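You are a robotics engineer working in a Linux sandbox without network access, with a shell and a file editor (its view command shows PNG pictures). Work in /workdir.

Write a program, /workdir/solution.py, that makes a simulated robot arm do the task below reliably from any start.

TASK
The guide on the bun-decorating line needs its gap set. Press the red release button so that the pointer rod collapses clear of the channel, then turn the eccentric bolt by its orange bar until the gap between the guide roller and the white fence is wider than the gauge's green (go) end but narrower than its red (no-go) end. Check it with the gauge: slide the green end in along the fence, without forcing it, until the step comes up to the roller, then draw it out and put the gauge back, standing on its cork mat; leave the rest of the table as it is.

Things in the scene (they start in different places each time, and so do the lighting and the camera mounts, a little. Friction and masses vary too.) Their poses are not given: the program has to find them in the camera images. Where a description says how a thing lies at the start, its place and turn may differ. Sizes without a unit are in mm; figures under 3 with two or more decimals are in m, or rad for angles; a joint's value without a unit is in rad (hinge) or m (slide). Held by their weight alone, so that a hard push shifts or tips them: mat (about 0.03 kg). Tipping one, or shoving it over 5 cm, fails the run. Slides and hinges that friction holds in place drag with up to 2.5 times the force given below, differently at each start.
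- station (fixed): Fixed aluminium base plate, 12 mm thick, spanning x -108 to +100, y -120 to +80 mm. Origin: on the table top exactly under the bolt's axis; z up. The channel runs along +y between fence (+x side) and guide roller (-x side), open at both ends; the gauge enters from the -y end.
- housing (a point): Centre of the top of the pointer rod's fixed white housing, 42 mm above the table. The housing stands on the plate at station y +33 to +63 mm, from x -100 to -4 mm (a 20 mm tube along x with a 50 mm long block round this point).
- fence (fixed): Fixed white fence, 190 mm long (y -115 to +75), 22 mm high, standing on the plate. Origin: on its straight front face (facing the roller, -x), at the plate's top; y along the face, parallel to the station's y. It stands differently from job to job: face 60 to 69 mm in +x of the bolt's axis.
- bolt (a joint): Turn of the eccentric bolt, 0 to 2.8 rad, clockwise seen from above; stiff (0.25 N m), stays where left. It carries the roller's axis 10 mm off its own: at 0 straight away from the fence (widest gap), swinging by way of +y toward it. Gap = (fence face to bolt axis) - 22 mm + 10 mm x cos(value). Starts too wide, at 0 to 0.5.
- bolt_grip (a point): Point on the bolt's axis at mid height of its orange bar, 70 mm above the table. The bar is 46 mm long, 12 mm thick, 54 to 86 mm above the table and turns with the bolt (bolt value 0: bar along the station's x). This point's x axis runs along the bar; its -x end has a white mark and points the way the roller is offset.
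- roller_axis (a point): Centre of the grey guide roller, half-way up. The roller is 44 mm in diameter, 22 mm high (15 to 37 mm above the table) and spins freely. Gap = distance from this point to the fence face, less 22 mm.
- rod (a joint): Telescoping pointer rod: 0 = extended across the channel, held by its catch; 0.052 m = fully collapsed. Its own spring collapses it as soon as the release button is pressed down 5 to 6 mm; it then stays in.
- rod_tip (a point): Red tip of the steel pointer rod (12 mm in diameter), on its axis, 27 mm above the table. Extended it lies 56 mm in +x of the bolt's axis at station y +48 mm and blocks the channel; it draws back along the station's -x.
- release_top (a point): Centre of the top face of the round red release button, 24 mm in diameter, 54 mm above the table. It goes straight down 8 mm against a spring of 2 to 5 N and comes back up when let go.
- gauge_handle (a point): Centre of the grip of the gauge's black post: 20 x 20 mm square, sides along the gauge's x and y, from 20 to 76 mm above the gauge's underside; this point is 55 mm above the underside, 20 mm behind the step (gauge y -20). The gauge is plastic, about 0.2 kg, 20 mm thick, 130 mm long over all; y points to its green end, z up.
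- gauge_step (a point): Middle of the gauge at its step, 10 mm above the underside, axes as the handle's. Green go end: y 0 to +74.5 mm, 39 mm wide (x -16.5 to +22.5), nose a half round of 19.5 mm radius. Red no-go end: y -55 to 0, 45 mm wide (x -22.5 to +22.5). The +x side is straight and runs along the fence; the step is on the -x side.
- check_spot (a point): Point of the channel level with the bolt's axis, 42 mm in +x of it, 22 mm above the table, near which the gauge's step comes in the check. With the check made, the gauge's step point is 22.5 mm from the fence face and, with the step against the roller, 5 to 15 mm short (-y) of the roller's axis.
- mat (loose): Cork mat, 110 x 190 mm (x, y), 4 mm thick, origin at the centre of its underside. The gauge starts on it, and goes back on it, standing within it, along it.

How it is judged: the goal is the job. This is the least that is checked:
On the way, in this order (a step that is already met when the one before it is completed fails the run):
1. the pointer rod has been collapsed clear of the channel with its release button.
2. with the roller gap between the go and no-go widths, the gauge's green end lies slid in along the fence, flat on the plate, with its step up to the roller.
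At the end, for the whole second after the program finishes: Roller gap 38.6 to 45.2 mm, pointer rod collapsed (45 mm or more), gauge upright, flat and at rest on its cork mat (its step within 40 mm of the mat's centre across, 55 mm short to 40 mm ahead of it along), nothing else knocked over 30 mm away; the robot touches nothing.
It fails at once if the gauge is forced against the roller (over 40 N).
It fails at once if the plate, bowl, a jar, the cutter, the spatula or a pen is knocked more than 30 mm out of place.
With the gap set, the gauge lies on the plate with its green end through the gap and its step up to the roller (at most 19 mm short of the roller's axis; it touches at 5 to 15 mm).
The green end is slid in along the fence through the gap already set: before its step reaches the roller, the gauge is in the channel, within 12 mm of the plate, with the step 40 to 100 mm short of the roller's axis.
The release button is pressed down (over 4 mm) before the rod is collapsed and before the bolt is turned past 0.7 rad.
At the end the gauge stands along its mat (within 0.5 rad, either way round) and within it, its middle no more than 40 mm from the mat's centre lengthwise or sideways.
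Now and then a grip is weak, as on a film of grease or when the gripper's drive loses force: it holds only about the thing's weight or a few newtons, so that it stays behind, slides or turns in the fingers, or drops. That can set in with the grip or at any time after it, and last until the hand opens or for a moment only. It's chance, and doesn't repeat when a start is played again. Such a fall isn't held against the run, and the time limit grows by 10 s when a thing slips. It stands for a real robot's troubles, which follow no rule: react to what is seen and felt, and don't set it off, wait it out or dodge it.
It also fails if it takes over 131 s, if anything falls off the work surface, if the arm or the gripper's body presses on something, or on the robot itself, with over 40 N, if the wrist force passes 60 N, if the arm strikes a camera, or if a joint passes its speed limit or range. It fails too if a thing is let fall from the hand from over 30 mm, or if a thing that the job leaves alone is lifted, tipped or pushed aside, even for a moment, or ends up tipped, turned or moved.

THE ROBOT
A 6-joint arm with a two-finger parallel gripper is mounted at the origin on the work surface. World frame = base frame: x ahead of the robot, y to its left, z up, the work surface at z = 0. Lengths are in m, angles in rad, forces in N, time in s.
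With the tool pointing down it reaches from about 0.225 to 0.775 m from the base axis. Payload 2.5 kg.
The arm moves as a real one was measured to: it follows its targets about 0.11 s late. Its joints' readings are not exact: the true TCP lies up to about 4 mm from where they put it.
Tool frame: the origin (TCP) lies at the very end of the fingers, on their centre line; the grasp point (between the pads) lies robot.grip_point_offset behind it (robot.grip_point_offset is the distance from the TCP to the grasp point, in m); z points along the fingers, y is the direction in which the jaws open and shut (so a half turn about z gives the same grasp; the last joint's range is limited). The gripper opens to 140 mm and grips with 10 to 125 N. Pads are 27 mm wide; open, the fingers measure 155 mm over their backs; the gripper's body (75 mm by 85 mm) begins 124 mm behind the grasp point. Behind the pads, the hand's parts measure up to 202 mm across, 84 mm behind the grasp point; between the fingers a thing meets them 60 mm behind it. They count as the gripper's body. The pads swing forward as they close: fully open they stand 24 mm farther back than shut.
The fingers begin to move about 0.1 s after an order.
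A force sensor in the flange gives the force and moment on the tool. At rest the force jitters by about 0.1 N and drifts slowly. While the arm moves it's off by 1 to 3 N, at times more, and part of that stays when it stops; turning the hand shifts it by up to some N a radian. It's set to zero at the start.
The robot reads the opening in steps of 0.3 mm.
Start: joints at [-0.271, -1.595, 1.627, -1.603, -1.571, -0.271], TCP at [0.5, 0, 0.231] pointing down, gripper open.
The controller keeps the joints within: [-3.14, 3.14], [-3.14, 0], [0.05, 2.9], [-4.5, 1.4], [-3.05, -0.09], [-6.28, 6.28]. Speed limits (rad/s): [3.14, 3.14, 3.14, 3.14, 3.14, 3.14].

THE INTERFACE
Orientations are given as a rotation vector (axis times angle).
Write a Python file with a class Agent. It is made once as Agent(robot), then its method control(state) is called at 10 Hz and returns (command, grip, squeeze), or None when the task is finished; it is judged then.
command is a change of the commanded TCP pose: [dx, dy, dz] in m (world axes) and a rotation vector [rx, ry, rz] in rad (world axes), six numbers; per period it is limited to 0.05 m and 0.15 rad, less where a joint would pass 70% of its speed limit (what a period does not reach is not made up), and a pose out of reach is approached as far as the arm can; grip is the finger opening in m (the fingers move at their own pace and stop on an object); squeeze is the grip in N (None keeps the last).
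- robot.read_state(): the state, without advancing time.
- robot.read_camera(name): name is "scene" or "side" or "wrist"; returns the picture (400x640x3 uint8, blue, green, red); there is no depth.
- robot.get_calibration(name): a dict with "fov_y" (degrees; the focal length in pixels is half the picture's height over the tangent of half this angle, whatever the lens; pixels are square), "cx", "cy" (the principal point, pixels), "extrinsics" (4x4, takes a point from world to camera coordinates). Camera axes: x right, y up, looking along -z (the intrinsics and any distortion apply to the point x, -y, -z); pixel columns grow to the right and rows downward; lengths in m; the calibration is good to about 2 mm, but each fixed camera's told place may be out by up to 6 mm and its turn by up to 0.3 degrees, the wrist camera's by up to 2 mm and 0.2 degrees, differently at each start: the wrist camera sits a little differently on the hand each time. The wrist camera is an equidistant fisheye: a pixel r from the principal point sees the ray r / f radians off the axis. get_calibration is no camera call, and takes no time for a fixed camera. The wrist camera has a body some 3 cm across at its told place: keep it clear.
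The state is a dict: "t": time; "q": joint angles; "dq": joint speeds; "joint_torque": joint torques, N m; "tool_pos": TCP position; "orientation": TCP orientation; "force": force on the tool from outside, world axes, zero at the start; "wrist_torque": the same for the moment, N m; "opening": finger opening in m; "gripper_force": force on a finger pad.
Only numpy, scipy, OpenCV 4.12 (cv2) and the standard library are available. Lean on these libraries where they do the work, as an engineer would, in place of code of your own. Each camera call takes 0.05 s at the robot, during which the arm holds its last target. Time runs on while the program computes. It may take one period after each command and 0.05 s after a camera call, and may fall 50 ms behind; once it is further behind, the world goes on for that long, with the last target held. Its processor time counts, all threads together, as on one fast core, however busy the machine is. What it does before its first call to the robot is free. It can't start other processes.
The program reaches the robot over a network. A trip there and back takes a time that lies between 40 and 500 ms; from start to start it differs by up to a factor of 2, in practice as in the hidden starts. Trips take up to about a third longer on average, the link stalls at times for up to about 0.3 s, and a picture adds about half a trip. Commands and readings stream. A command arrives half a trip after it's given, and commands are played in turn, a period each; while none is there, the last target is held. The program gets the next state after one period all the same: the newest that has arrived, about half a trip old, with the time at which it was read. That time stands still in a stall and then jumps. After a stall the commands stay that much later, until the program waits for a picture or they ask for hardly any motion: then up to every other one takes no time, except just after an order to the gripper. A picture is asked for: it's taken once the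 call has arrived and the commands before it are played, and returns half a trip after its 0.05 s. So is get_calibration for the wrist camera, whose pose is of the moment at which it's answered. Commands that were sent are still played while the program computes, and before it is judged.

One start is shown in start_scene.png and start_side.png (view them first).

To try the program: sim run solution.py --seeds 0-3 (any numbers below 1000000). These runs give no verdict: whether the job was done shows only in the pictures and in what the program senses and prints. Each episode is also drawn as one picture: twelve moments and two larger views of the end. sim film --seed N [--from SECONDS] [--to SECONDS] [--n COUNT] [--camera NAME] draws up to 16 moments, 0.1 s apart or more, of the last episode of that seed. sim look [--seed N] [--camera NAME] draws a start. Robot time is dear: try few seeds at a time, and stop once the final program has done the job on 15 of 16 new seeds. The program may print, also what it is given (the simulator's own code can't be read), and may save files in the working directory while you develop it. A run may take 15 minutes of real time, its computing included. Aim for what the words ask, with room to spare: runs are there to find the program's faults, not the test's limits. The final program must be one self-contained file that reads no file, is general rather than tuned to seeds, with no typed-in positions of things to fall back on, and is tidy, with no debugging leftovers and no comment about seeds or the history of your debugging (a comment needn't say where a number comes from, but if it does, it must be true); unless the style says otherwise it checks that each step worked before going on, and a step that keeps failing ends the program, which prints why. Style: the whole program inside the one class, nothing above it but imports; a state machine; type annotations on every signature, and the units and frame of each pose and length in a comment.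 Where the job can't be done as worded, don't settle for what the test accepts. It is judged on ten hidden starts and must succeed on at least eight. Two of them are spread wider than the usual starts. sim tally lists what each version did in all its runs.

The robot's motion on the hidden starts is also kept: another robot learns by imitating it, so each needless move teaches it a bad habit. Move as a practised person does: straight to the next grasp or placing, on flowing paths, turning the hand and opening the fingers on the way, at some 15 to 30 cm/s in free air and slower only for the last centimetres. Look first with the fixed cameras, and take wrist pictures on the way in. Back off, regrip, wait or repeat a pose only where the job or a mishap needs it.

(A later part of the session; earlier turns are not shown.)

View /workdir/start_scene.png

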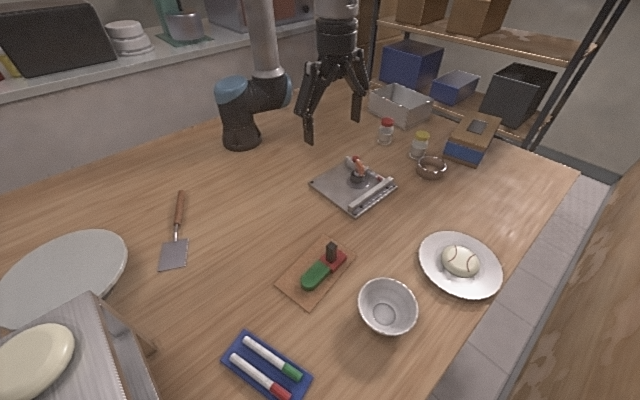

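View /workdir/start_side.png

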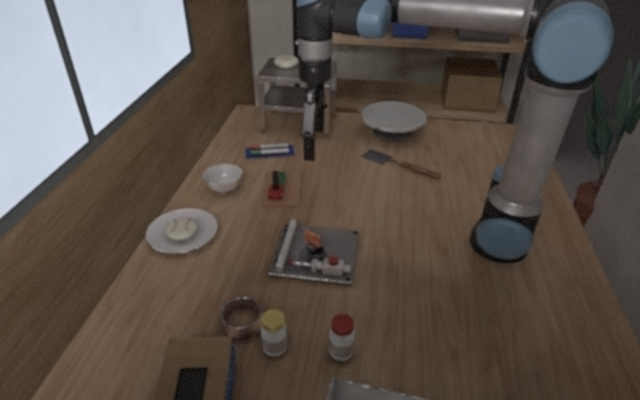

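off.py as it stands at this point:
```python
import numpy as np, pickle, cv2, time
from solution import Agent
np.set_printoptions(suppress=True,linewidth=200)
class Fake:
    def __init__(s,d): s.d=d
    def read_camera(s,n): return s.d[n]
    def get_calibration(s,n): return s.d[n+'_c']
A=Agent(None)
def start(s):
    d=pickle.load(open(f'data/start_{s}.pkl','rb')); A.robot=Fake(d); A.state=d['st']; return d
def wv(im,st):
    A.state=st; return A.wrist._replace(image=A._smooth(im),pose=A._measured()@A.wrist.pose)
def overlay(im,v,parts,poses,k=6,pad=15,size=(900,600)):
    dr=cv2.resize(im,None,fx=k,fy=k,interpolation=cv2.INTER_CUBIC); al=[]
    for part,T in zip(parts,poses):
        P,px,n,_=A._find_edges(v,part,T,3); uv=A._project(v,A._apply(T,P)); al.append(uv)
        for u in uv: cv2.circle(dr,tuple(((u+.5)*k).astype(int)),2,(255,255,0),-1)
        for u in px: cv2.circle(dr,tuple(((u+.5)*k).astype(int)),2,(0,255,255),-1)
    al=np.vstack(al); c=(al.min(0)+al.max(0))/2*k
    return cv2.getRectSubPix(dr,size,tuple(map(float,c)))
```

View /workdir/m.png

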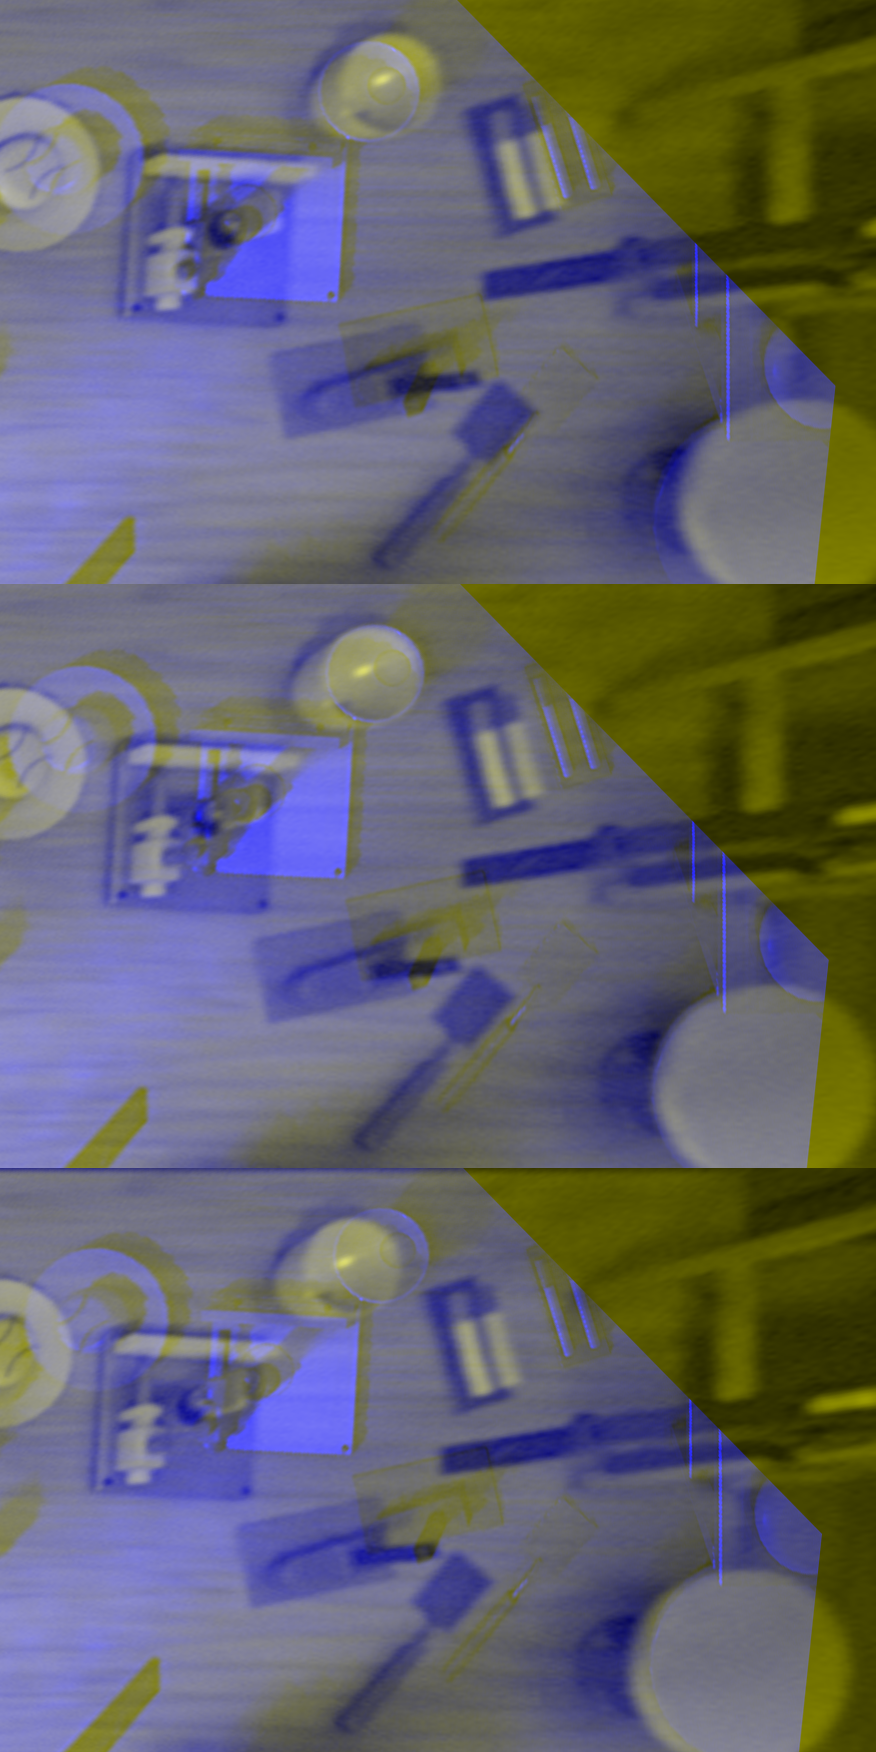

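```bash
cd /workdir; cat > solution.py <<'E'
from collections import Counter
from typing import Any, Callable, Generator, NamedTuple, Optional, Sequence

import cv2
import numpy as np
from scipy.optimize import least_squares
from scipy.signal.windows import tukey


class Agent:
    """Sets the guide's roller gap and checks it with the go / no-go gauge.

    A state machine: each state is a generator that yields one command a period and returns the
    name of the next state.

        survey > reach_button > press > inspect > turn > inspect > reach_gauge > grasp
               > carry_in > slide_in > put_back > done

    After a slip, let_go and find_gauge lead back to reach_gauge.

    Lengths are in m, angles in rad, forces in N, times in s. A "pose" is a 4x4 matrix from a
    thing's own frame to the world. The hand frame is the tool frame turned over: z up, the wrist
    camera on its +x side. A "hand" is its pose as (x, y, z, yaw, tilt x, tilt y), in the world.
    """

    Command = tuple[np.ndarray, float, float]
    Steps = Generator[Command, None, Any]

    class View(NamedTuple):
        image: np.ndarray  # blue, green, red as float32
        pose: np.ndarray  # camera to world
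        focal: float  # pixels
        centre: np.ndarray  # principal point, pixels
        fisheye: bool

    class Part(NamedTuple):
        edges: np.ndarray  # n x 4 x 3, own frame: point (m), tangent, normals of the two faces
        cue: tuple[float, float, float]  # blue, green, red weights; higher inside than outside
        grazing: float = 0.0  # faces seen at a lower cosine than this mirror their surroundings

    class Leg(NamedTuple):
        hand: np.ndarray  # where the leg ends, world
        speed: float = 0.28  # m/s
        overlap: float = 0.0  # s by which it begins before the legs ahead of it end
        turn_rate: float = 1.3  # rad/s

    PERIOD = 0.1  # s
    VISITS = 5  # entries into one state before giving up

    # Station frame, m.
    PLATE = (-0.108, 0.100, -0.120, 0.080)  # x from, x to, y from, y to
    PLATE_TOP = 0.012
    FENCE_TOP = 0.034
    FENCE_WIDTH = 0.016
    BUTTON = (-0.058, 0.048, 0.054)  # centre of its top
    BUTTON_TRAVEL = 0.008
    ROD_TIP = (0.050, 0.048, 0.030)  # on the red tip while the rod is out
    BAR_TOP = 0.086
    BAR_GRIP_Z = 0.059  # TCP while turning the bar
    HOVER_Z = 0.105  # TCP for wrist pictures
    ROLLER_RADIUS = 0.022
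    THROW = 0.010  # roller's axis off the bolt's
    GAP = 0.042  # half-way between go and no-go
    MOUTH = 0.115  # step short of the roller's axis where the gauge enters and leaves

    # Gauge frame (origin on the underside, below the step), m.
    POST = (0.0, -0.020, 0.036)  # TCP while holding the post
    MIDDLE_Y = 0.010
    HALF_WIDTH = 0.0225

    MAT = (0.110, 0.190, 0.004)  # m, size along its own x, y, z
    CARRY_Z = 0.055  # m, gauge's underside above the table
    SWING_Z = 0.078  # m, the same while it swings round, clear of the crockery
    OPEN = 0.056  # m, finger opening around the bar or the post
    LEVER = 0.33  # m along the tool's z, from the force sensor to the gauge's body
    CELL = 0.005  # m, grid of the coarse search over the table

    def __init__(self, robot: Any) -> None:
        self.robot = robot
        self.state: dict[str, Any] = {}
        self.phase = "survey"
        self.visits: Counter[str] = Counter()
        self.trouble = ""  # the last thing that went wrong
        self.hand = np.zeros(6)  # as commanded, world
        self.grip = 0.14  # commanded opening, m
        self.squeeze = 25.0  # N
        self.wrist: Optional[Agent.View] = None  # wrist camera, its pose in the hand frame
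        self.station = np.eye(4)  # pose
        self.gauge = np.eye(4)  # pose
        self.mat: Optional[np.ndarray] = None  # pose of the centre of its top
        self.held = np.eye(4)  # gauge frame to hand frame
        self.bolt = 0.25  # rad; mid-range until seen
        self.fence_readings: list[float] = []  # fence's face, m along the station's x
        self.gap_error = 0.0  # m by which the gauge showed the gap wider than it looks
        self.errand = "carry_in"  # the state that follows a grasp of the gauge
        self.checked = False
        self._build_models()
        self.steps = self._run()

    def control(self, state: dict[str, Any]) -> Optional[Command]:
        self.state = state
        return next(self.steps, None)

    def _run(self) -> Steps:
        states = {"survey": self._survey, "reach_button": self._reach_button, "press": self._press,
                  "inspect": self._inspect, "turn": self._turn, "reach_gauge": self._reach_gauge,
                  "grasp": self._grasp, "carry_in": self._carry_in, "slide_in": self._slide_in,
                  "put_back": self._put_back, "let_go": self._let_go, "find_gauge": self._find_gauge}
        self.hand = self._hand_of(self._measured())
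        while self.phase != "done":
            self.visits[self.phase] += 1
            if self.visits[self.phase] > self.VISITS:
                print(f"Giving up at {self.phase}: {self.trouble}.")
                return
            self.phase = yield from states[self.phase]()
        print(f"Done: gap set to {self._gap() * 1000:.1f} mm and checked, gauge back on its mat.")

    def _retry(self, phase: str, trouble: str) -> str:
        self.trouble = trouble
        print(f"{self.state['t']:.1f} s, {self.phase}: {trouble}; going to {phase}.")
        return phase

    # ------------------------------------------------------------------ states: the station

    def _survey(self) -> Steps:
        """Finds the station and the gauge with the fixed cameras, and the wrist camera's seat."""
        scene, side = self._view("scene"), self._view("side")
        self.station, station_score = self._search([scene, side], self.station_pattern)
        self.gauge, gauge_score = self._search([scene], self.gauge_pattern)
        self.gauge[2, 3] = self.MAT[2]
        print("DBG scores", station_score, gauge_score)
        if min(station_score, gauge_score) < 0.6:
            yield from self._hold(1)
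            return self._retry("survey", "the station or the gauge isn't to be seen")
        self._calibrate_wrist()
        return "reach_button"

    def _reach_button(self) -> Steps:
        self.grip = 0.0
        yield from self._glide(self.Leg(self._at_button(self.HOVER_Z)))
        view = yield from self._look()
        if not self._fit_station(view, self.visits["reach_button"] * 14):
            return self._retry("reach_button", "the station's outline doesn't fit")
        return "press"

    def _press(self) -> Steps:
        """Presses the button with the shut fingers, a little deeper at each try."""
        top = self.BUTTON[2]
        depth = self.BUTTON_TRAVEL + 0.0012 * (self.visits["press"] - 1)
        rest = self.state["force"][2]
        yield from self._glide(self.Leg(self._at_button(top + 0.003), 0.18),
                               self.Leg(self._at_button(top - depth), 0.018, 0.3),
                               stop=lambda: self.state["force"][2] - rest > 15)
        yield from self._hold(2)
        return "inspect"

    def _inspect(self) -> Steps:
        """Looks at the rod and the gap from above the bar."""
        over_bar = self._at_bar(self.HOVER_Z, self.bolt)
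        if np.linalg.norm(over_bar[:2] - self.hand[:2]) < 0.02:
            yield from self._glide(self.Leg(over_bar, 0.2))
        else:
            path = self._plan([self.Leg(self._raised(over_bar[2])), self.Leg(over_bar, overlap=0.3)])
            yield from self._follow(path[:3])
            self.grip = self.OPEN
            yield from self._follow(path[3:])
        view = yield from self._look()
        if not self._fit_station(view, 8):
            return self._retry("inspect", "the station's outline doesn't fit")
        if self._rod_is_out(view):
            return self._retry("reach_button", "the rod hasn't collapsed")
        print("DBG gap", self._gap(), self.bolt, self.fence_readings)
        if abs(self._gap() - self.GAP) < 0.001:
            return "reach_gauge"
        if self.visits["turn"]:
            return self._retry("turn", f"the gap is {self._gap() * 1000:.1f} mm")
        return "turn"

    def _turn(self) -> Steps:
        """Grips the bar across its thickness and turns it to the angle that gives the gap."""
        goal = np.arccos(np.clip(np.cos(self.bolt) + (self.GAP - self._gap()) / self.THROW, -0.9, 1))
        yield from self._glide(self.Leg(self._at_bar(self.BAR_GRIP_Z, self.bolt), 0.18))
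        if (yield from self._close(80.0, 0.012)):
            yield from self._glide(self.Leg(self._at_bar(self.BAR_GRIP_Z, goal), turn_rate=1.0),
                                   stop=lambda: self.state["opening"] > 0.018)
            yield from self._hold(1)
        self.bolt = self._hand_of(self.station)[3] - self.hand[3]
        print("DBG turned to", self.bolt)
        yield from self._open()
        return "inspect"

    # ------------------------------------------------------------------ states: the gauge

    def _reach_gauge(self) -> Steps:
        hover = self._hand_of(self.gauge @ self._pose(self.POST)) * (1, 1, 0, 1, 0, 0)
        hover[2] = self.gauge[2, 3] + self.HOVER_Z
        yield from self._glide(self.Leg(hover))
        view = yield from self._look()
        if not self._fit_gauge(view, 16, upright=self.mat is None):
            return self._retry("find_gauge", "the gauge isn't standing where it was seen")
        if self.mat is None:
            self._find_mat(view)
        return "grasp"

    def _grasp(self) -> Steps:
        """Grips the post with the jaws along the gauge, where the pads square it up."""
        hand = self._hand_of(self.gauge @ self._pose(self.POST))
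        if np.linalg.norm(hand[4:]) < 0.05:
            hand[4:] = 0
        yield from self._glide(self.Leg(hand, 0.18))
        if not (yield from self._close(25.0, 0.020)):
            return self._retry("let_go", "the fingers didn't grip the post")
        self.held = self._pose(-np.array(self.POST))
        return self.errand

    def _carry_in(self) -> Steps:
        """Carries the gauge to above the channel's mouth."""
        if not (yield from self._carry(self._in_channel(0.005, self.MOUTH, 0.0))):
            return self._retry("let_go", "the gauge slipped on the way to the channel")
        return "slide_in"

    def _slide_in(self) -> Steps:
        """Slides the gauge in, feeling for the plate and the fence, until its step meets the roller."""
        rest = self._load(np.zeros(3))
        touch = np.sqrt(self.ROLLER_RADIUS ** 2 - (self._gap() + self.ROLLER_RADIUS - 2 * self.HALF_WIDTH) ** 2)
        waypoints = [self._holding(self._in_channel(*spot)) for spot in (
            (0.004, 0.095, self.PLATE_TOP + 0.001), (0.0006, 0.075, self.PLATE_TOP + 0.0005),
            (0.0006, touch + 0.004, self.PLATE_TOP + 0.0005), (0.0006, 0.003, self.PLATE_TOP + 0.0005))]
        lowering = len(self._plan([self.Leg(waypoints[0], 0.12)]))
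        path = self._plan([self.Leg(waypoints[0], 0.12), self.Leg(waypoints[1], 0.05, 0.2),
                           self.Leg(waypoints[2], 0.05, 0.4), self.Leg(waypoints[3], 0.0035, 0.3)])
        yield from self._follow(path[:lowering])
        # Station frame: towards the fence, the roller and the plate.
        directions = np.diag([1, 1, -1]) @ self.station[:3, :3].T
        feed, felt, stopped = np.zeros(3), np.zeros(3, bool), False
        for hand in path[lowering:]:
            push = -directions @ self._load(rest)
            lag = directions @ (hand[:3] - self.state["tool_pos"])
            left = directions[1] @ (waypoints[3][:3] - self.state["tool_pos"])
            print("DBG", round(self.state["t"], 2), np.round(push, 1), np.round(feed * 1e3, 2), np.round(lag * 1e3, 2), round(left * 1e3 + 3, 1), felt * 1)
            if push[1] > (3.5 if left < 0.015 else 15.0) or not self._gripping():
                stopped = True
                break
            for axis, limit, give in ((0, 2.5, 0.00005), (2, 4.0, 0.00002)):  # N; m/N of the fingers
                if push[axis] > limit:
                    felt[axis] = True
                    feed[axis] = min(feed[axis], -lag[axis] - give * push[axis])
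                elif not felt[axis] and feed[axis] < 0.003 and lag[axis] + feed[axis] < 0.0012:
                    feed[axis] += 0.00015
            yield self._command(hand + np.r_[feed @ directions, 0, 0, 0])
        if stopped:
            ahead = directions[1] @ (self.hand[:3] - self.state["tool_pos"])
            yield self._command(self.hand - np.r_[ahead * directions[1], 0, 0, 0])
        view = yield from self._look()
        if not self._gripping() or not self._fit_held(view, 0.06):
            return self._retry("let_go", "the gauge slipped in the channel")
        step = self._apply(np.linalg.inv(self.station), self.gauge[:3, 3])
        short = self.THROW * np.sin(self.bolt) - step[1]
        print("DBG check", np.round(step * 1e3, 1), "off", round((self._fence() - self.HALF_WIDTH - step[0]) * 1e3, 2), "short", round(short * 1e3, 1), "expected", round(touch * 1e3, 1), stopped, felt)
        self.errand = "put_back"
        if not stopped or short > 0.017:
            self.gap_error += -0.002 if stopped else 0.002
            return self._retry("put_back", "the green end jams" if stopped else "the red end goes through")
        self.checked = True
        return "put_back"

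    def _put_back(self) -> Steps:
        """Stands the gauge in the middle of its mat, whichever way round is the nearer."""
        turn = (self._hand_of(self.mat)[3] - self.hand[3] + np.pi / 2) % np.pi - np.pi / 2
        place = self._pose(self.mat[:3, 3], (0, 0, self.hand[3] + turn)) @ self._pose((0, -self.MIDDLE_Y, 0))
        if not (yield from self._carry(place)):
            return self._retry("let_go", "the gauge slipped on the way to the mat")
        down = self._holding(place)
        yield from self._glide(self.Leg(down + (0, 0, 0.004, 0, 0, 0), 0.18), self.Leg(down, 0.02, 0.3))
        yield from self._hold(1)
        yield from self._open()
        yield from self._glide(self.Leg(self._raised(place[2, 3] + self.HOVER_Z), 0.2))
        view = yield from self._look()
        self.gauge = place
        if not self._fit_gauge(view, 10, upright=False) or not self._on_mat():
            return self._retry("find_gauge", "the gauge isn't standing in the middle of its mat")
        if self.checked:
            return "done"
        self.errand = "carry_in"
        return "inspect"

    def _let_go(self) -> Steps:
        """Sets down what is still between the fingers, opens them and rises to look."""
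        if self._gripping():
            self.squeeze = 10.0
            rest = self.state["force"][2]
            yield from self._glide(self.Leg(self._raised(self.MAT[2] + self.POST[2]), 0.03),
                                   stop=lambda: self.state["force"][2] - rest > 5 or not self._gripping())
            yield self._command(self._raised(self.state["tool_pos"][2]))
        yield from self._open()
        yield from self._glide(self.Leg(self._raised(self.HOVER_Z + 0.025), 0.2))
        return "find_gauge"

    def _find_gauge(self) -> Steps:
        wrist = yield from self._look()
        pose, score = self._search([wrist, self._view("scene")], self.gauge_pattern)
        print("DBG found", np.round(self._hand_of(pose), 3), score)
        if score < 0.4:
            return self._retry("find_gauge", "the gauge isn't to be seen")
        self.gauge = self._pose((0, 0, self.PLATE_TOP)) @ pose
        return "reach_gauge"

    # ------------------------------------------------------------------ job geometry

    def _fence(self) -> float:
        """The fence's face, m along the station's x."""
        return float(np.median(self.fence_readings))

    def _gap(self) -> float:
        """From the fence's face to the roller, m."""
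        return self._fence() - self.ROLLER_RADIUS + self.THROW * np.cos(self.bolt) + self.gap_error

    def _upright(self, pose: np.ndarray) -> np.ndarray:
        """The hand at a pose (world), without its tilt."""
        return self._hand_of(pose) * (1, 1, 1, 1, 0, 0)

    def _at_button(self, z: float) -> np.ndarray:
        """The hand (world) over the button at z (m, station frame), already turned for the bar."""
        return self._upright(self.station @ self._pose((*self.BUTTON[:2], z), (0, 0, -self.bolt)))

    def _at_bar(self, z: float, bolt: float) -> np.ndarray:
        """The hand (world) on the bolt's axis at z (m, station frame), for a bolt angle (rad)."""
        return self._upright(self.station @ self._pose((0, 0, z))) - (0, 0, 0, bolt, 0, 0)

    def _in_channel(self, off: float, short: float, z: float) -> np.ndarray:
        """The gauge's pose `off` the fence, its step `short` of the roller, at z (m, station frame)."""
        return self.station @ self._pose((self._fence() - self.HALF_WIDTH - off, self.THROW * np.sin(self.bolt) - short, z))

    def _holding(self, gauge: np.ndarray) -> np.ndarray:
        """The hand (world) that brings the held gauge to a pose."""
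        return self._upright(gauge @ np.linalg.inv(self.held))

    def _raised(self, z: float) -> np.ndarray:
        """The commanded hand at height z (m, world)."""
        return np.r_[self.hand[:2], z, self.hand[3:]]

    def _on_mat(self) -> bool:
        on_mat = np.linalg.inv(self.mat) @ self.gauge
        middle = self._apply(on_mat, (0, self.MIDDLE_Y, 0))
        print("DBG on mat", np.round(middle * 1e3, 1), round(on_mat[0, 1], 3), round(on_mat[2, 2], 4))
        return bool(np.abs(middle[:2]).max() < 0.018 and abs(on_mat[0, 1]) < 0.2 and on_mat[2, 2] > 0.99)

    # ------------------------------------------------------------------ motion

    def _command(self, hand: np.ndarray) -> Command:
        """The command that takes the commanded hand to `hand` (world) in one period."""
        turn = self._pose_of(hand)[:3, :3] @ self._pose_of(self.hand)[:3, :3].T
        change = np.r_[hand[:3] - self.hand[:3], cv2.Rodrigues(turn)[0].ravel()]
        self.hand = np.array(hand)
        return change, self.grip, self.squeeze

    def _hold(self, periods: int) -> Steps:
        for _ in range(periods):
            yield self._command(self.hand)

    def _plan(self, legs: Sequence[Leg]) -> np.ndarray:
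        """One hand (world) a period. The legs are smooth strokes, summed where they overlap."""
        moves, start = np.zeros((0, 6)), self.hand
        for leg in legs:
            change, start = leg.hand - start, leg.hand
            cruise = max(np.linalg.norm(change[:3]) / leg.speed, np.linalg.norm(change[3:]) / leg.turn_rate, 0.1)
            ramp = min(0.35, cruise)  # s
            count = int(np.ceil((cruise + ramp) / self.PERIOD))
            share = tukey(2 * count + 1, 2 * ramp / (cruise + ramp))[1::2]
            first = max(0, len(moves) - round(leg.overlap / self.PERIOD))
            moves = np.pad(moves, ((0, max(0, first + count - len(moves))), (0, 0)))
            moves[first:first + count] += np.outer(share / share.sum(), change)
        return self.hand + np.cumsum(moves, axis=0)

    def _follow(self, path: np.ndarray, stop: Callable[[], bool] = lambda: False) -> Steps:
        """Plays a path of hands (world), or brakes as soon as `stop` holds. Returns whether it arrived."""
        for hand in path:
            if stop():
                yield self._command((self.hand + hand) / 2)
                return False
            yield self._command(hand)
        return True

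    def _glide(self, *legs: Leg, stop: Callable[[], bool] = lambda: False) -> Steps:
        return (yield from self._follow(self._plan(legs), stop))

    def _carry(self, place: np.ndarray) -> Steps:
        """Takes the gauge to above a pose. Returns whether it is still held square on arrival.

        A gauge that lies in the channel is first drawn out along the fence.
        """
        goal, start, legs = self._holding(place), self.hand, []
        here = np.linalg.inv(self.station) @ self._pose_of(self.hand) @ self.held
        x, y, z = here[:3, 3]
        height = self.SWING_Z if abs(goal[3] - start[3]) > 0.9 else self.CARRY_Z
        if here[1, 1] > 0.99 and abs(self._fence() - self.HALF_WIDTH - x) < 0.005 and -0.09 < y < 0.02:
            back = self.THROW * np.sin(self.bolt) - self.MOUTH - y
            start = start + np.r_[self.station[:3, :3] @ (-0.0007, back, 0.0007), 0, 0, 0]
            legs.append(self.Leg(start, 0.15))
        elif np.hypot(*self._apply(here, self.POST)[:2]) < 0.115:
            height = self.BAR_TOP + 0.015
        goal[2] += self.station[2, 3] + height - place[2, 3]
        legs += [self.Leg(np.r_[start[:2], goal[2], start[3:]], 0.2, 0.2), self.Leg(goal, overlap=0.2)]
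        if not (yield from self._glide(*legs, stop=lambda: not self._gripping())):
            return False
        view = yield from self._look()
        return self._gripping() and self._fit_held(view, 0.05)

    def _close(self, squeeze: float, width: float) -> Steps:
        """Closes the fingers. Returns whether they came to press on a thing `width` (m) thick."""
        self.grip, self.squeeze = 0.0, squeeze
        for _ in range(15):
            yield from self._hold(1)
            if self.state["gripper_force"] > 0.6 * squeeze and -0.006 < self.state["opening"] - width < 0.002:
                return True
        return False

    def _open(self) -> Steps:
        self.grip = self.OPEN
        yield from self._hold(3)

    def _gripping(self) -> bool:
        return 0.014 < self.state["opening"] < 0.032

    def _load(self, rest: np.ndarray) -> np.ndarray:
        """Force on the held gauge less `rest` (N, world); sideways it is read from the quieter moment."""
        moment = self.state["wrist_torque"]
        return np.array([-moment[1] / self.LEVER, moment[0] / self.LEVER, self.state["force"][2]]) - rest

    # ------------------------------------------------------------------ frames

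    @staticmethod
    def _pose(shift: Sequence[float] = (0, 0, 0), turn: Sequence[float] = (0, 0, 0)) -> np.ndarray:
        """The pose with a shift (m) and a rotation vector (rad)."""
        pose = np.eye(4)
        pose[:3, :3] = cv2.Rodrigues(np.array(turn, float))[0]
        pose[:3, 3] = shift
        return pose

    @staticmethod
    def _apply(pose: np.ndarray, points: Any) -> np.ndarray:
        return np.asarray(points) @ pose[:3, :3].T + pose[:3, 3]

    def _pose_of(self, hand: np.ndarray) -> np.ndarray:
        return self._pose(hand[:3], (hand[4], hand[5], 0)) @ self._pose(turn=(0, 0, hand[3]))

    def _hand_of(self, pose: np.ndarray) -> np.ndarray:
        """Inverse of _pose_of; the yaw within half a turn of -pi/2, near where the bolt leaves the hand."""
        axis = np.array([-pose[1, 2], pose[0, 2], 0.0])
        sine = np.linalg.norm(axis)
        tilt = axis * np.arctan2(sine, pose[2, 2]) / max(sine, 1e-12)
        upright = self._pose(turn=-tilt) @ pose
        return np.r_[pose[:3, 3], np.arctan2(upright[0, 0], -upright[1, 0]) - np.pi / 2, tilt[:2]]

    def _measured(self) -> np.ndarray:
        """Pose of the hand frame by the newest state."""
        return self._pose(self.state["tool_pos"], self.state["orientation"]) @ self._pose(turn=(np.pi, 0, 0))

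    # ------------------------------------------------------------------ cameras

    def _picture(self, name: str) -> np.ndarray:
        return cv2.GaussianBlur(self.robot.read_camera(name).astype(np.float32), (0, 0), 0.7)

    def _view(self, name: str) -> View:
        """A picture with the camera's told calibration."""
        image, told = self._picture(name), self.robot.get_calibration(name)
        focal = image.shape[0] / 2 / np.tan(np.radians(told["fov_y"]) / 2)
        return self.View(image, np.linalg.inv(told["extrinsics"]), focal, np.array([told["cx"], told["cy"]]), name == "wrist")

    def _look(self) -> Steps:
        """Lets the arm settle and returns the wrist camera's view."""
        yield from self._hold(2)
        image = self._picture("wrist")
        self.state = self.robot.read_state()
        return self.wrist._replace(image=image, pose=self._measured() @ self.wrist.pose)

    def _calibrate_wrist(self) -> None:
        """Finds where the wrist camera sits on the hand from the open fingers' outlines."""
        view = self._view("wrist")
        view = view._replace(pose=np.linalg.inv(self._measured()) @ view.pose)
        shift, seen = self._fit(view, self.pads, lambda x: [self._pose(x)] * 2, np.zeros(3), [0.002] * 3, 6)
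        print("DBG wrist", np.round(shift * 1e3, 2), np.round(seen, 2))
        self.wrist = view._replace(pose=self._pose(-shift) @ view.pose) if min(seen) > 0.5 else view

    @staticmethod
    def _project(view: View, points: np.ndarray) -> np.ndarray:
        """Pixels of points (m) given in the same frame as the view's pose."""
        local = (points - view.pose[:3, 3]) @ view.pose[:3, :3]
        across, depth = local[..., :2] * (1, -1), -local[..., 2:]
        if view.fisheye:
            radius = np.linalg.norm(across, axis=-1, keepdims=True) + 1e-12
            return view.centre + view.focal * across * np.arctan2(radius, depth) / radius
        return view.centre + view.focal * across / np.maximum(depth, 1e-3)

    @staticmethod
    def _sample(image: np.ndarray, pixels: np.ndarray, border: int = cv2.BORDER_REPLICATE) -> np.ndarray:
        return cv2.remap(image, pixels.astype(np.float32), None, cv2.INTER_LINEAR, borderMode=border)

    def _patch(self, view: View, pose: np.ndarray, x: np.ndarray, y: np.ndarray, z: float) -> np.ndarray:
        """The picture on a grid of points x, y, z (m) of the frame that has the pose."""
        return self._sample(view.image, self._project(view, self._apply(pose, np.dstack([x, y, np.full(x.shape, z)]))))

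    @staticmethod
    def _colours(image: np.ndarray) -> dict[str, np.ndarray]:
        """How far each pixel is grey, red, green or orange, from 0 to 1, whatever its brightness."""
        blue, green, red = cv2.split(cv2.log(image + 4))
        warm, yellow = red - green, green - blue
        ramps = {"grey": (0.28 - cv2.magnitude(warm, yellow)) / 0.14,
                 "red": (warm - np.maximum(yellow, 0) - 0.15) / 0.25,
                 "green": (np.minimum(-warm, yellow) - 0.03) / 0.15,
                 "orange": np.minimum((warm - 0.25) / 0.2, (yellow - 0.08) / 0.12)}
        return {name: np.clip(ramp, 0, 1) for name, ramp in ramps.items()}

    # ------------------------------------------------------------------ models

    def _build_models(self) -> None:
        """Outlines and colour patterns of the things, each in its own frame (m)."""
        def box(x0: float, x1: float, y0: float, y1: float) -> np.ndarray:
            return np.array([(x0, y0), (x1, y0), (x1, y1), (x0, y1)])

        def arc(x: float, y: float, radius: float, angles: np.ndarray) -> np.ndarray:
            return np.c_[x + radius * np.cos(angles), y + radius * np.sin(angles)]

        grey, orange, red, green, dark = (1, 0, -1), (-1, 0, 1), (1, -2, 1), (-1, 2, -1), (-1 / 3, -1 / 3, -1 / 3)
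        plate, (x, y, z), outward = np.array(self.PLATE), self.BUTTON, np.array([-1, 1, -1, 1])
        # Rounded edges and blur make the outlines look smaller than the things are.
        self.station_parts = [
            self.Part(self._prism(box(*plate - 0.0013 * outward), 0, self.PLATE_TOP, 0.007), grey),
            self.Part(self._prism(arc(x, y, 0.0115, np.arange(16) * np.pi / 8), z, z, 0.005), red),
            self.Part(self._prism(box(-0.0225, 0.0225, -0.0058, 0.0058), self.BAR_TOP, self.BAR_TOP, 0.0025), orange)]
        go = np.r_[[(-0.016, 0), (0.022, 0)], arc(0.003, 0.055, 0.019, np.linspace(0, np.pi, 17))]
        no_go = box(-0.022, 0.022, -0.0545, 0)
        self.gauge_parts = [
            self.Part(self._prism(go, 0, 0.02, 0.003, hidden=[0]), green, 0.5),
            self.Part(self._prism(no_go, 0, 0.02, 0.003, hidden=[2]), red, 0.5),
            self.Part(self._prism(no_go, 0.02, 0.02, 0.003, hidden=[0, 1, 3]), red),
            self.Part(self._prism(box(-0.0095, 0.0095, -0.0295, -0.0105), 0.076, 0.076, 0.002), dark)]
        pads = [self._prism(box(-0.0125, 0.0125, side, side + 0.0065), 0.026, 0.06, 0.002) for side in (0.07, -0.0765)]
        self.pads = [self.Part(edges[edges[:, 0, 2] < 0.055], dark) for edges in pads]  # hand frame, fully open

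        x_grid, y_grid = np.mgrid[0.15:0.9:self.CELL, -0.6:0.6:self.CELL]
        self.table = np.dstack([x_grid, y_grid, 0 * x_grid])  # world
        self.yaws = np.radians(np.arange(-180, 180, 5))
        spot = 0.008 * outward
        self.station_pattern = [
            ("grey", 0.01, self._kernels([(plate, 3.0), (plate + 0.02 * outward, -3.0)])),
            ("red", z, self._kernels([(spot + (x, x, y, y), 0.5)])),
            ("orange", 0.07, self._kernels([(spot, 0.5)]))]
        ends = {"green": np.array([-0.0165, 0.0225, 0, 0.07]), "red": np.array([-0.0225, 0.0225, -0.055, 0])}
        self.gauge_pattern = [(colour, 0.016, self._kernels([(end, 1.5), (end + 0.012 * outward, -1.0)]))
                              for colour, end in ends.items()]

    def _kernels(self, boxes: Sequence[tuple[np.ndarray, float]]) -> list[np.ndarray]:
        """For each yaw, a kernel of weighted boxes (x from, x to, y from, y to; m, own frame)."""
        size = int(max(np.hypot(np.abs(box[:2]).max(), np.abs(box[2:]).max()) for box, _ in boxes) / self.CELL) + 1
        u, v = np.mgrid[-size:size + 1, -size:size + 1] * self.CELL
        kernels = []
        for yaw in self.yaws:
            x, y = np.cos(yaw) * u + np.sin(yaw) * v, np.cos(yaw) * v - np.sin(yaw) * u
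            kernel = np.zeros(u.shape, np.float32)
            for (x0, x1, y0, y1), weight in boxes:
                inside = np.clip(0.5 + np.minimum.reduce([x - x0, x1 - x, y - y0, y1 - y]) / self.CELL, 0, 1)
                kernel += weight * inside / inside.sum()
            kernels.append(kernel)
        return kernels

    @staticmethod
    def _prism(corners: np.ndarray, z_from: float, z_to: float, spacing: float, hidden: Sequence[int] = ()) -> np.ndarray:
        """Edge samples, `spacing` apart, of an upright convex prism (m, own frame; corners anticlockwise).

        The sides that start at the `hidden` corners are left out.
        """
        corners, up = np.c_[corners, np.zeros(len(corners))], np.array([0.0, 0.0, 1.0])
        sides = np.roll(corners, -1, axis=0) - corners
        normals = np.cross(sides, up) / np.linalg.norm(sides, axis=1, keepdims=True)
        lines = []
        for k in set(range(len(corners))) - set(hidden):
            lines.append((corners[k] + z_to * up, sides[k], normals[k], up))
            lines.append((corners[k] + z_from * up, sides[k], normals[k], -up))
            if z_to > z_from and (k - 1) % len(corners) not in hidden:
                lines.append((corners[k] + z_from * up, (z_to - z_from) * up, normals[k], normals[k - 1]))
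        edges = []
        for start, along, first, second in lines:
            length = np.linalg.norm(along)
            count = max(1, int(length / spacing))
            edges += [(start + along * (n + 1) / (count + 1), along / length, first, second) for n in range(count)]
        return np.array(edges)

    # ------------------------------------------------------------------ vision

    def _search(self, views: Sequence[View], pattern: Sequence[tuple[str, float, list[np.ndarray]]]) -> tuple[np.ndarray, float]:
        """Best pose on the table, and its score, for a pattern of (colour, height in m, kernels)."""
        colours = [self._colours(view.image) for view in views]
        scores = np.zeros((len(self.yaws), *self.table.shape[:2]), np.float32)
        for colour, z, kernels in pattern:
            plan = np.mean([self._sample(seen[colour], self._project(view, self.table + (0, 0, z)), cv2.BORDER_CONSTANT)
                            for seen, view in zip(colours, views)], axis=0)
            scores += [cv2.filter2D(plan, -1, kernel, borderType=cv2.BORDER_CONSTANT) for kernel in kernels]
        k, i, j = np.unravel_index(scores.argmax(), scores.shape)
        return self._pose(self.table[i, j], (0, 0, self.yaws[k])), float(scores[k, i, j])

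    def _find_edges(self, view: View, part: Part, pose: np.ndarray, reach: float) -> tuple[np.ndarray, np.ndarray, np.ndarray, int]:
        """Looks `reach` pixels to both sides of a part's outline for the sharpest fall of its cue.

        Returns the points found (m, own frame), their pixels, their outward normals in the
        picture and the number of points looked for.
        """
        sight = self._apply(np.linalg.inv(pose), view.pose[:3, 3]) - part.edges[:, 0]
        facing = np.einsum("nkj,nj->nk", part.edges[:, 2:], sight / np.linalg.norm(sight, axis=1, keepdims=True))
        outline = (facing.min(axis=1) < 0) & (facing.max(axis=1) > part.grazing)
        points, tangents, first, second = part.edges[outline].transpose(1, 0, 2)
        if not len(points):
            return points, points[:, :2], points[:, :2], 1
        pixels, ahead, outside = (self._project(view, self._apply(pose, points + 1e-4 * step))
                                  for step in (0, tangents, first + second))
        along = (ahead - pixels) / np.linalg.norm(ahead - pixels, axis=1, keepdims=True)
        normals = along[:, ::-1] * (1, -1)
        normals *= np.sign(np.sum(normals * (outside - pixels), axis=1, keepdims=True))
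        offsets = np.arange(-reach - 1, reach + 1.1, 0.5)
        across = pixels[:, None] + offsets[:, None] * normals[:, None]
        profile = sum(self._sample(view.image, across + k * along[:, None]) for k in (-1, 0, 1)) @ part.cue / 3
        fall = profile[:, :-2] - profile[:, 2:]
        peak = fall[:, 1:-1].argmax(axis=1) + 1
        before, top, after = (fall[np.arange(len(fall)), peak + k] for k in (-1, 0, 1))
        offset = offsets[peak + 1] + 0.25 * (before - after) / np.minimum(before - 2 * top + after, -1e-6)
        found = (top > 4) & (top >= before) & (top >= after)
        return points[found], (pixels + offset[:, None] * normals)[found], normals[found], len(points)

    def _fit(self, view: View, parts: Sequence[Part], poses: Callable[[np.ndarray], list[np.ndarray]],
             guess: np.ndarray, spread: Sequence[float], reach: float) -> tuple[np.ndarray, list[float]]:
        """Fits the parameters that pose the parts to outlines up to `reach` pixels from the guess.

        Returns them, and the share of each part's outline that was seen where the fit puts it.
        """
        def misses(x: np.ndarray) -> list[np.ndarray]:
            return [np.sum((self._project(view, self._apply(pose, points)) - pixels) * normals, axis=1)
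                    for pose, (points, pixels, normals, _) in zip(poses(x), edges)]

        def residuals(x: np.ndarray) -> np.ndarray:
            # A Cauchy loss on the outlines only, so that the guess keeps its full pull.
            miss, scale = np.concatenate(misses(x)), max(0.6, window / 4)
            return np.r_[1.4 * scale * np.sign(miss) * np.sqrt(np.log1p((miss / scale) ** 2)), (x - guess) / spread]

        x = guess
        for window in np.geomspace(reach, 2.5, 4):
            edges = [self._find_edges(view, part, pose, window) for part, pose in zip(parts, poses(x))]
            x = least_squares(residuals, x, x_scale=spread, max_nfev=6).x
        return x, [float(np.sum(np.abs(miss) < 1.5) / found[3]) for miss, found in zip(misses(x), edges)]

    def _fit_station(self, view: View, reach: float) -> bool:
        """Refines the station's pose, the bolt's angle and the fence's place."""
        def poses(x: np.ndarray) -> list[np.ndarray]:
            station = self._pose(x[:3], (0, 0, x[3]))
            return [station, station, station @ self._pose(turn=(0, 0, -x[4]))]

        spread = np.array([0.01, 0.01, 0.005, 0.1, 0.3])
        x, _ = self._fit(view, self.station_parts[:2], lambda x: poses(x)[:2],
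                         np.r_[self._hand_of(self.station)[:4], 0], spread, reach)
        x[4] = self._search_bar(view, poses(x)[0])
        x, seen = self._fit(view, self.station_parts, poses, x, spread, 4)
        print("DBG fit station", np.round(x * 1e3, 1).tolist(), np.round(seen, 2))
        if seen[0] < 0.35 or seen[2] < 0.3:
            return False
        self.station, self.bolt = poses(x)[0], float(x[4])
        self.fence_readings.append(self._measure_fence(view))
        return True

    def _search_bar(self, view: View, station: np.ndarray) -> float:
        """The bolt angle (rad) at which the bar's top covers the most orange."""
        angles = np.arange(-0.15, 2.95, 0.04)[:, None]
        along, across = (grid.ravel() for grid in np.mgrid[-0.021:0.022:0.002, -0.004:0.005:0.004])
        x, y = along * np.cos(angles) + across * np.sin(angles), across * np.cos(angles) - along * np.sin(angles)
        orange = self._patch(view, station, x, y, self.BAR_TOP) @ (-1, 0, 1)
        return float(angles[orange.mean(axis=1).argmax(), 0])

    def _measure_fence(self, view: View) -> float:
        """The fence's face (m along the station's x), as the first of the two edges of its top."""
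        step = 0.0001  # m
        y, x = np.mgrid[-0.105:0.065:0.002, 0.058:0.071 + self.FENCE_WIDTH:step]
        grey = self._patch(view, self.station, x, y, self.FENCE_TOP).mean(axis=2)
        slope = np.abs(np.median(cv2.Sobel(cv2.GaussianBlur(grey, (0, 0), 3, sigmaY=1), -1, 1, 0), axis=0))
        width = round(self.FENCE_WIDTH / step)
        return float(x[0, np.argmax(np.sqrt(slope[:-width]) + np.sqrt(slope[width:]))])

    def _rod_is_out(self, view: View) -> bool:
        x, y = np.mgrid[-0.004:0.0041:0.001, -0.004:0.0041:0.001]
        tip = self._patch(view, self.station, x + self.ROD_TIP[0], y + self.ROD_TIP[1], self.ROD_TIP[2])
        print("DBG rod", self._colours(tip)["red"].mean())
        return bool(self._colours(tip)["red"].mean() > 0.25)

    def _fit_gauge(self, view: View, reach: float, upright: bool) -> bool:
        """Refines the gauge's pose; unless it is known to be upright, its tilt too."""
        def poses(x: np.ndarray) -> list[np.ndarray]:
            return [self.gauge @ self._pose(x[:3], x[3:])] * len(self.gauge_parts)

        tilt = 0.001 if upright else 0.1
        x, seen = self._fit(view, self.gauge_parts, poses, np.zeros(6), (0.01, 0.01, 0.01, tilt, tilt, 0.1), reach)
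        self.gauge = poses(x)[0]
        print("DBG fit gauge", np.round(self._hand_of(self.gauge) * 1e3, 1).tolist(), np.round(x * 1e3, 1).tolist(), np.round(seen, 2))
        return seen[0] > 0.5 and seen[1] > 0.3

    def _fit_held(self, view: View, askew: float) -> bool:
        """Finds the gauge in the fingers. Returns whether it sits square, within `askew` rad."""
        hand = self._measured()
        self.gauge = hand @ self.held
        if not self._fit_gauge(view, 8, upright=False):
            return False
        held = np.linalg.inv(hand) @ self.gauge
        if np.abs(cv2.Rodrigues(held[:3, :3])[0]).max() > askew or held[2, 3] + self.POST[2] < -0.015:
            return False
        self.held = self._pose(held[:3, 3])
        return True

    def _find_mat(self, view: View) -> None:
        """Finds the mat under the gauge by its four edges: cork is a little redder than the table."""
        step = 0.0025  # m
        across, along, slack = (round(size / step) for size in (self.MAT[0] / 2, self.MAT[1] / 2, 0.045))
        x, y = np.mgrid[-across - slack:across + slack + 1, -along - slack:along + slack + 1] * step
        best = -np.inf
        for yaw in np.arange(-0.6, 0.61, 0.03):
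            frame = self.gauge @ self._pose((0, self.MIDDLE_Y, 0), (0, 0, yaw))
            blue, green, red = cv2.split(cv2.log(self._patch(view, frame, x, y, 0.0) + 4))
            brown = cv2.erode(((np.abs(red - green - 0.25) < 0.15) & (green - blue > 0.1)).astype(np.float32), None)
            rise_x, rise_y = (brown * np.clip(slope, -0.015, 0.015) for slope in np.gradient(red - blue))
            sides = cv2.blur(rise_x, (2 * along + 1, 1))[:, along:-along]
            ends = cv2.blur(rise_y, (1, 2 * across + 1))[across:-across]
            score = sides[:-2 * across] - sides[2 * across:] + ends[:, :-2 * along] - ends[:, 2 * along:]
            if score.max() > best:
                best, (i, j) = score.max(), np.unravel_index(score.argmax(), score.shape)
                self.mat = frame @ self._pose(((i - slack) * step, (j - slack) * step, 0))
        print("DBG mat", np.round(self._hand_of(np.linalg.inv(self.gauge) @ self.mat), 3), best)
E
cat > off.py <<'E'
import numpy as np, pickle, cv2, time, io, contextlib
from solution import Agent
np.set_printoptions(suppress=True,linewidth=200)
class Fake:
    def __init__(s,d): s.d=d
    def read_camera(s,n): return s.d[n]
    def get_calibration(s,n): return s.d[n+'_c']
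A=Agent(None)
def quiet(): return contextlib.redirect_stdout(io.StringIO())
def start(s):
    d=pickle.load(open(f'data/start_{s}.pkl','rb')); A.robot=Fake(d); A.state=d['st']; A.fence_readings=[]; list(A._survey()); return d
def load(name):
    D=pickle.load(open(f'data/{name}.pkl','rb')); P=D['pics']
    A.robot=Fake({**{p['name']:p['im'] for p in P[:3]},**{n+'_c':c for n,c in D['cal'].items()}}); A.state=D['log'][0][0]; A.fence_readings=[]
    with quiet(): A._calibrate_wrist()
    return D
def wv(im,st):
    A.state=st; return A.wrist._replace(image=cv2.GaussianBlur(im.astype(np.float32),(0,0),.7),pose=A._measured()@A.wrist.pose)
def overlay(im,v,parts,poses,k=6,pad=15,size=(900,600)):
    dr=cv2.resize(im,None,fx=k,fy=k,interpolation=cv2.INTER_CUBIC); al=[]
    for part,T in zip(parts,poses):
        P,px,n,_=A._find_edges(v,part,T,3); uv=A._project(v,A._apply(T,P)); al.append(uv)
        for u in uv: cv2.circle(dr,tuple(((u+.5)*k).astype(int)),2,(255,255,0),-1)
        for u in px: cv2.circle(dr,tuple(((u+.5)*k).astype(int)),2,(0,255,255),-1)
    al=np.vstack(al); c=(al.min(0)+al.max(0))/2*k
    return cv2.getRectSubPix(dr,size,tuple(map(float,c)))
E
python3 - <<'E'
from off import *
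o=[]
for v,g in pickle.load(open('data/matcases.pkl','rb')):
    v=A.View(*v); A.gauge=g; A._fit_gauge(v,16,True); t=time.time(); A._find_mat(v); 
    x,y=np.mgrid[-.1:.1:.001,-.15:.15:.001]; im=A._patch(v,A.mat,x,y,0); cv2.rectangle(im,(53,43),(247,157),(255,0,0)); o.append(im)
print(time.time()-t)
cv2.imwrite('m.png',np.vstack([np.hstack(o[i:i+4]) for i in (0,4,8)]))
for s in (0,1,10):
    start(s)
    for p in pickle.load(open(f'data/close_{s}.pkl','rb'))['pics'][1:4]:
        v=wv(p[1],p[2]); A._fit_station(v,14); A._rod_is_out(v)
    print(A.fence_readings)
P=load('a_2')['pics']; A.station=P[3]['station']
for p in P[3:6]:
    v=wv(p['im'],p['st']); A._fit_station(v,14); A._rod_is_out(v)
print(A.fence_readings)
A.gauge=P[6]['gauge']; A._fit_gauge(wv(P[6]['im'],P[6]['st']),16,True)
for p in P[7:9]:
    A.held=A._pose(-np.array(A.POST)); print(A._fit_held(wv(p['im'],p['st']),.05)); print(A._hand_of(np.linalg.inv(A.station)@A.gauge)*1e3)
E
```

View /workdir/m.png

```text
DBG fit gauge [480.5, -117.4, 2.2, -3701.0, 0.7, -0.0] [-5.9, -1.2, -1.8, -0.6, -0.4, 51.5] [0.9  0.56 1.   0.97]
DBG mat [ 0.008 -0.001  0.     0.27   0.     0.   ] 0.02568243
DBG fit gauge [381.3, -359.3, 1.8, -3033.2, 0.7, -0.1] [13.7, -0.7, -2.2, -0.7, 0.1, 108.4] [0.83 0.75 1.   1.  ]
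DBG mat [-0.016 -0.001  0.    -0.09  -0.     0.   ] 0.04964979
DBG fit gauge [542.8, -142.7, 3.1, -34.1, 0.7, 0.6] [-2.2, -7.7, -0.9, 0.6, 0.6, -34.1] [0.87 0.72 1.   0.92]
DBG mat [-0.002  0.018 -0.    -0.06  -0.     0.   ] 0.038193822
DBG fit gauge [471.5, -225.2, 3.9, -158.2, -0.0, 0.3] [-3.4, -0.5, -0.1, -0.1, 0.3, -70.9] [1.   0.62 1.   0.78]
DBG mat [ 0.002  0.007 -0.    -0.06  -0.    -0.   ] 0.045533687
DBG fit gauge [489.8, -262.9, 5.0, 170.2, -0.0, 0.2] [0.3, 2.1, 1.0, 0.0, 0.2, -91.6] [1.   0.53 1.   0.69]
DBG mat [ 0.002  0.01   0.    -0.18   0.     0.   ] 0.054846294
DBG fit gauge [459.9, -119.5, 3.9, -32.1, -0.2, 0.2] [4.9, 0.5, -0.1, -0.2, 0.2, -32.1] [1.   0.72 1.   0.58]
DBG mat [ 0.003  0.003  0.     0.03  -0.     0.   ] 0.04635551
DBG fit gauge [454.2, -197.5, 2.7, -41.5, -0.1, 0.3] [-5.8, 2.5, -1.3, -0.1, 0.3, -41.5] [1.   0.5  1.   0.75]
DBG mat [ 0.003 -0.003  0.    -0.15   0.     0.   ] 0.0388043
DBG fit gauge [434.8, -188.3, 3.6, 327.9, -0.1, 0.1] [0.4, 1.7, -0.4, -0.0, 0.2, -21.1] [0.56 0.62 1.   0.64]
DBG mat [ 0.016 -0.002  0.    -0.12   0.     0.   ] 0.053686462
DBG fit gauge [513.6, -238.2, 6.3, -104.5, 0.1, 0.4] [3.4, 2.1, 2.3, 0.0, 0.4, -17.3] [1.   0.78 1.   1.  ]
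DBG mat [ 0.008  0.012  0.    -0.03   0.    -0.   ] 0.035320017
DBG fit gauge [435.8, -298.8, 2.7, -149.4, 0.0, 0.3] [-9.3, 0.4, -1.3, -0.0, 0.3, -62.1] [1.   0.53 1.   0.81]
DBG mat [ 0.01   0.018  0.     0.    -0.    -0.   ] 0.04800416
DBG fit gauge [497.6, -293.2, 4.3, -167.1, 0.0, 0.3] [2.4, 2.0, 0.3, 0.0, 0.3, -79.8] [1.   0.75 1.   0.94]
DBG mat [ 0.019 -0.004  0.    -0.09  -0.    -0.   ] 0.017846672
DBG fit gauge [423.7, -321.0, -1.1, 117.8, -0.1, 0.2] [-1.4, -0.7, -5.1, -0.1, 0.2, -56.7] [1.   0.53 1.   0.72]
DBG mat [-0.002  0.018  0.    -0.12  -0.    -0.   ] 0.053037807
0.07383584976196289
DBG scores 1.1121160984039307 1.6141927242279053
DBG wrist [-0.92 -0.43  0.87] [1.   0.98]
DBG fit station [512.1, 174.2, -1.7, -236.9, 406.4] [0.92 0.75 0.77]
DBG rod 0.99895495
DBG fit station [512.4, 173.3, -0.4, -237.4, 424.3] [0.76 0.31 0.93]
DBG rod 0.9495543
DBG fit station [512.0, 172.4, -1.2, -237.2, 444.0] [0.82 0.19 0.77]
DBG rod 0.0
[0.0663, 0.0666, 0.0665]
DBG scores 1.5331683158874512 1.6731359958648682
DBG wrist [-0.88  1.61 -0.04] [1. 1.]
DBG fit station [575.6, 117.9, -1.3, 228.9, 57.3] [0.9  0.5  0.98]
DBG rod 0.997468
DBG fit station [576.6, 116.9, -1.3, 230.5, 75.5] [0.73 0.38 0.91]
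DBG rod 0.986166
DBG fit station [576.5, 116.7, -2.5, 229.5, 75.4] [0.6  0.5  0.91]
DBG rod 0.021835461
[0.06280000000000001, 0.0626, 0.063]
DBG scores 1.0203242301940918 1.4497215747833252
DBG wrist [-0.94  1.36 -0.83] [1. 1.]
DBG fit station [548.6, 206.5, -1.4, -169.3, 45.3] [0.93 0.94 0.59]
DBG rod 0.9979503
DBG fit station [549.1, 205.3, -0.9, -166.5, 93.5] [0.73 0.69 0.93]
DBG rod 0.9804119
DBG fit station [548.5, 205.0, -1.6, -169.4, 86.4] [0.86 0.81 0.82]
DBG rod 0.0
[0.0635, 0.0635, 0.0641]
DBG fit station [497.7, 104.4, -0.7, -201.7, 457.4] [0.89 0.81 0.8 ]
DBG rod 0.98962504
DBG fit station [498.0, 103.1, -0.4, -202.3, 478.3] [0.78 0.81 1.  ]
DBG rod 0.0
DBG fit station [497.2, 103.6, -0.8, -202.3, 1602.1] [0.8  0.31 0.98]
DBG rod 0.0
[0.0644, 0.0645, 0.0646]
DBG fit gauge [471.0, -226.8, 3.0, -153.9, 0.5, 0.4] [-3.8, -2.2, -1.0, 0.5, 0.4, -66.7] [0.87 0.56 1.   0.81]
DBG fit gauge [519.3, 17.5, 41.4, -187.6, -8.3, 17.4] [2.1, 0.1, -2.4, -11.5, 14.8, 13.9] [0.91 0.56 0.5  0.72]
True
[ 38.96205539 -79.90750767  42.14351811  14.67674451 -11.66554828  15.39238506]
DBG fit gauge [540.0, 96.5, 11.5, -194.3, -19.4, 37.0] [1.8, -0.4, -1.0, -22.5, 27.6, 8.0] [0.91 0.56 0.5  0.72]
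True
[ 43.3058818    1.66528373  12.28950015   7.96301483 -26.43105548  32.32013363]
[ WARN:0@3.099] global loadsave.cpp:1063 imwrite_ Unsupported depth image for selected encoder is fallbacked to CV_8U.
```

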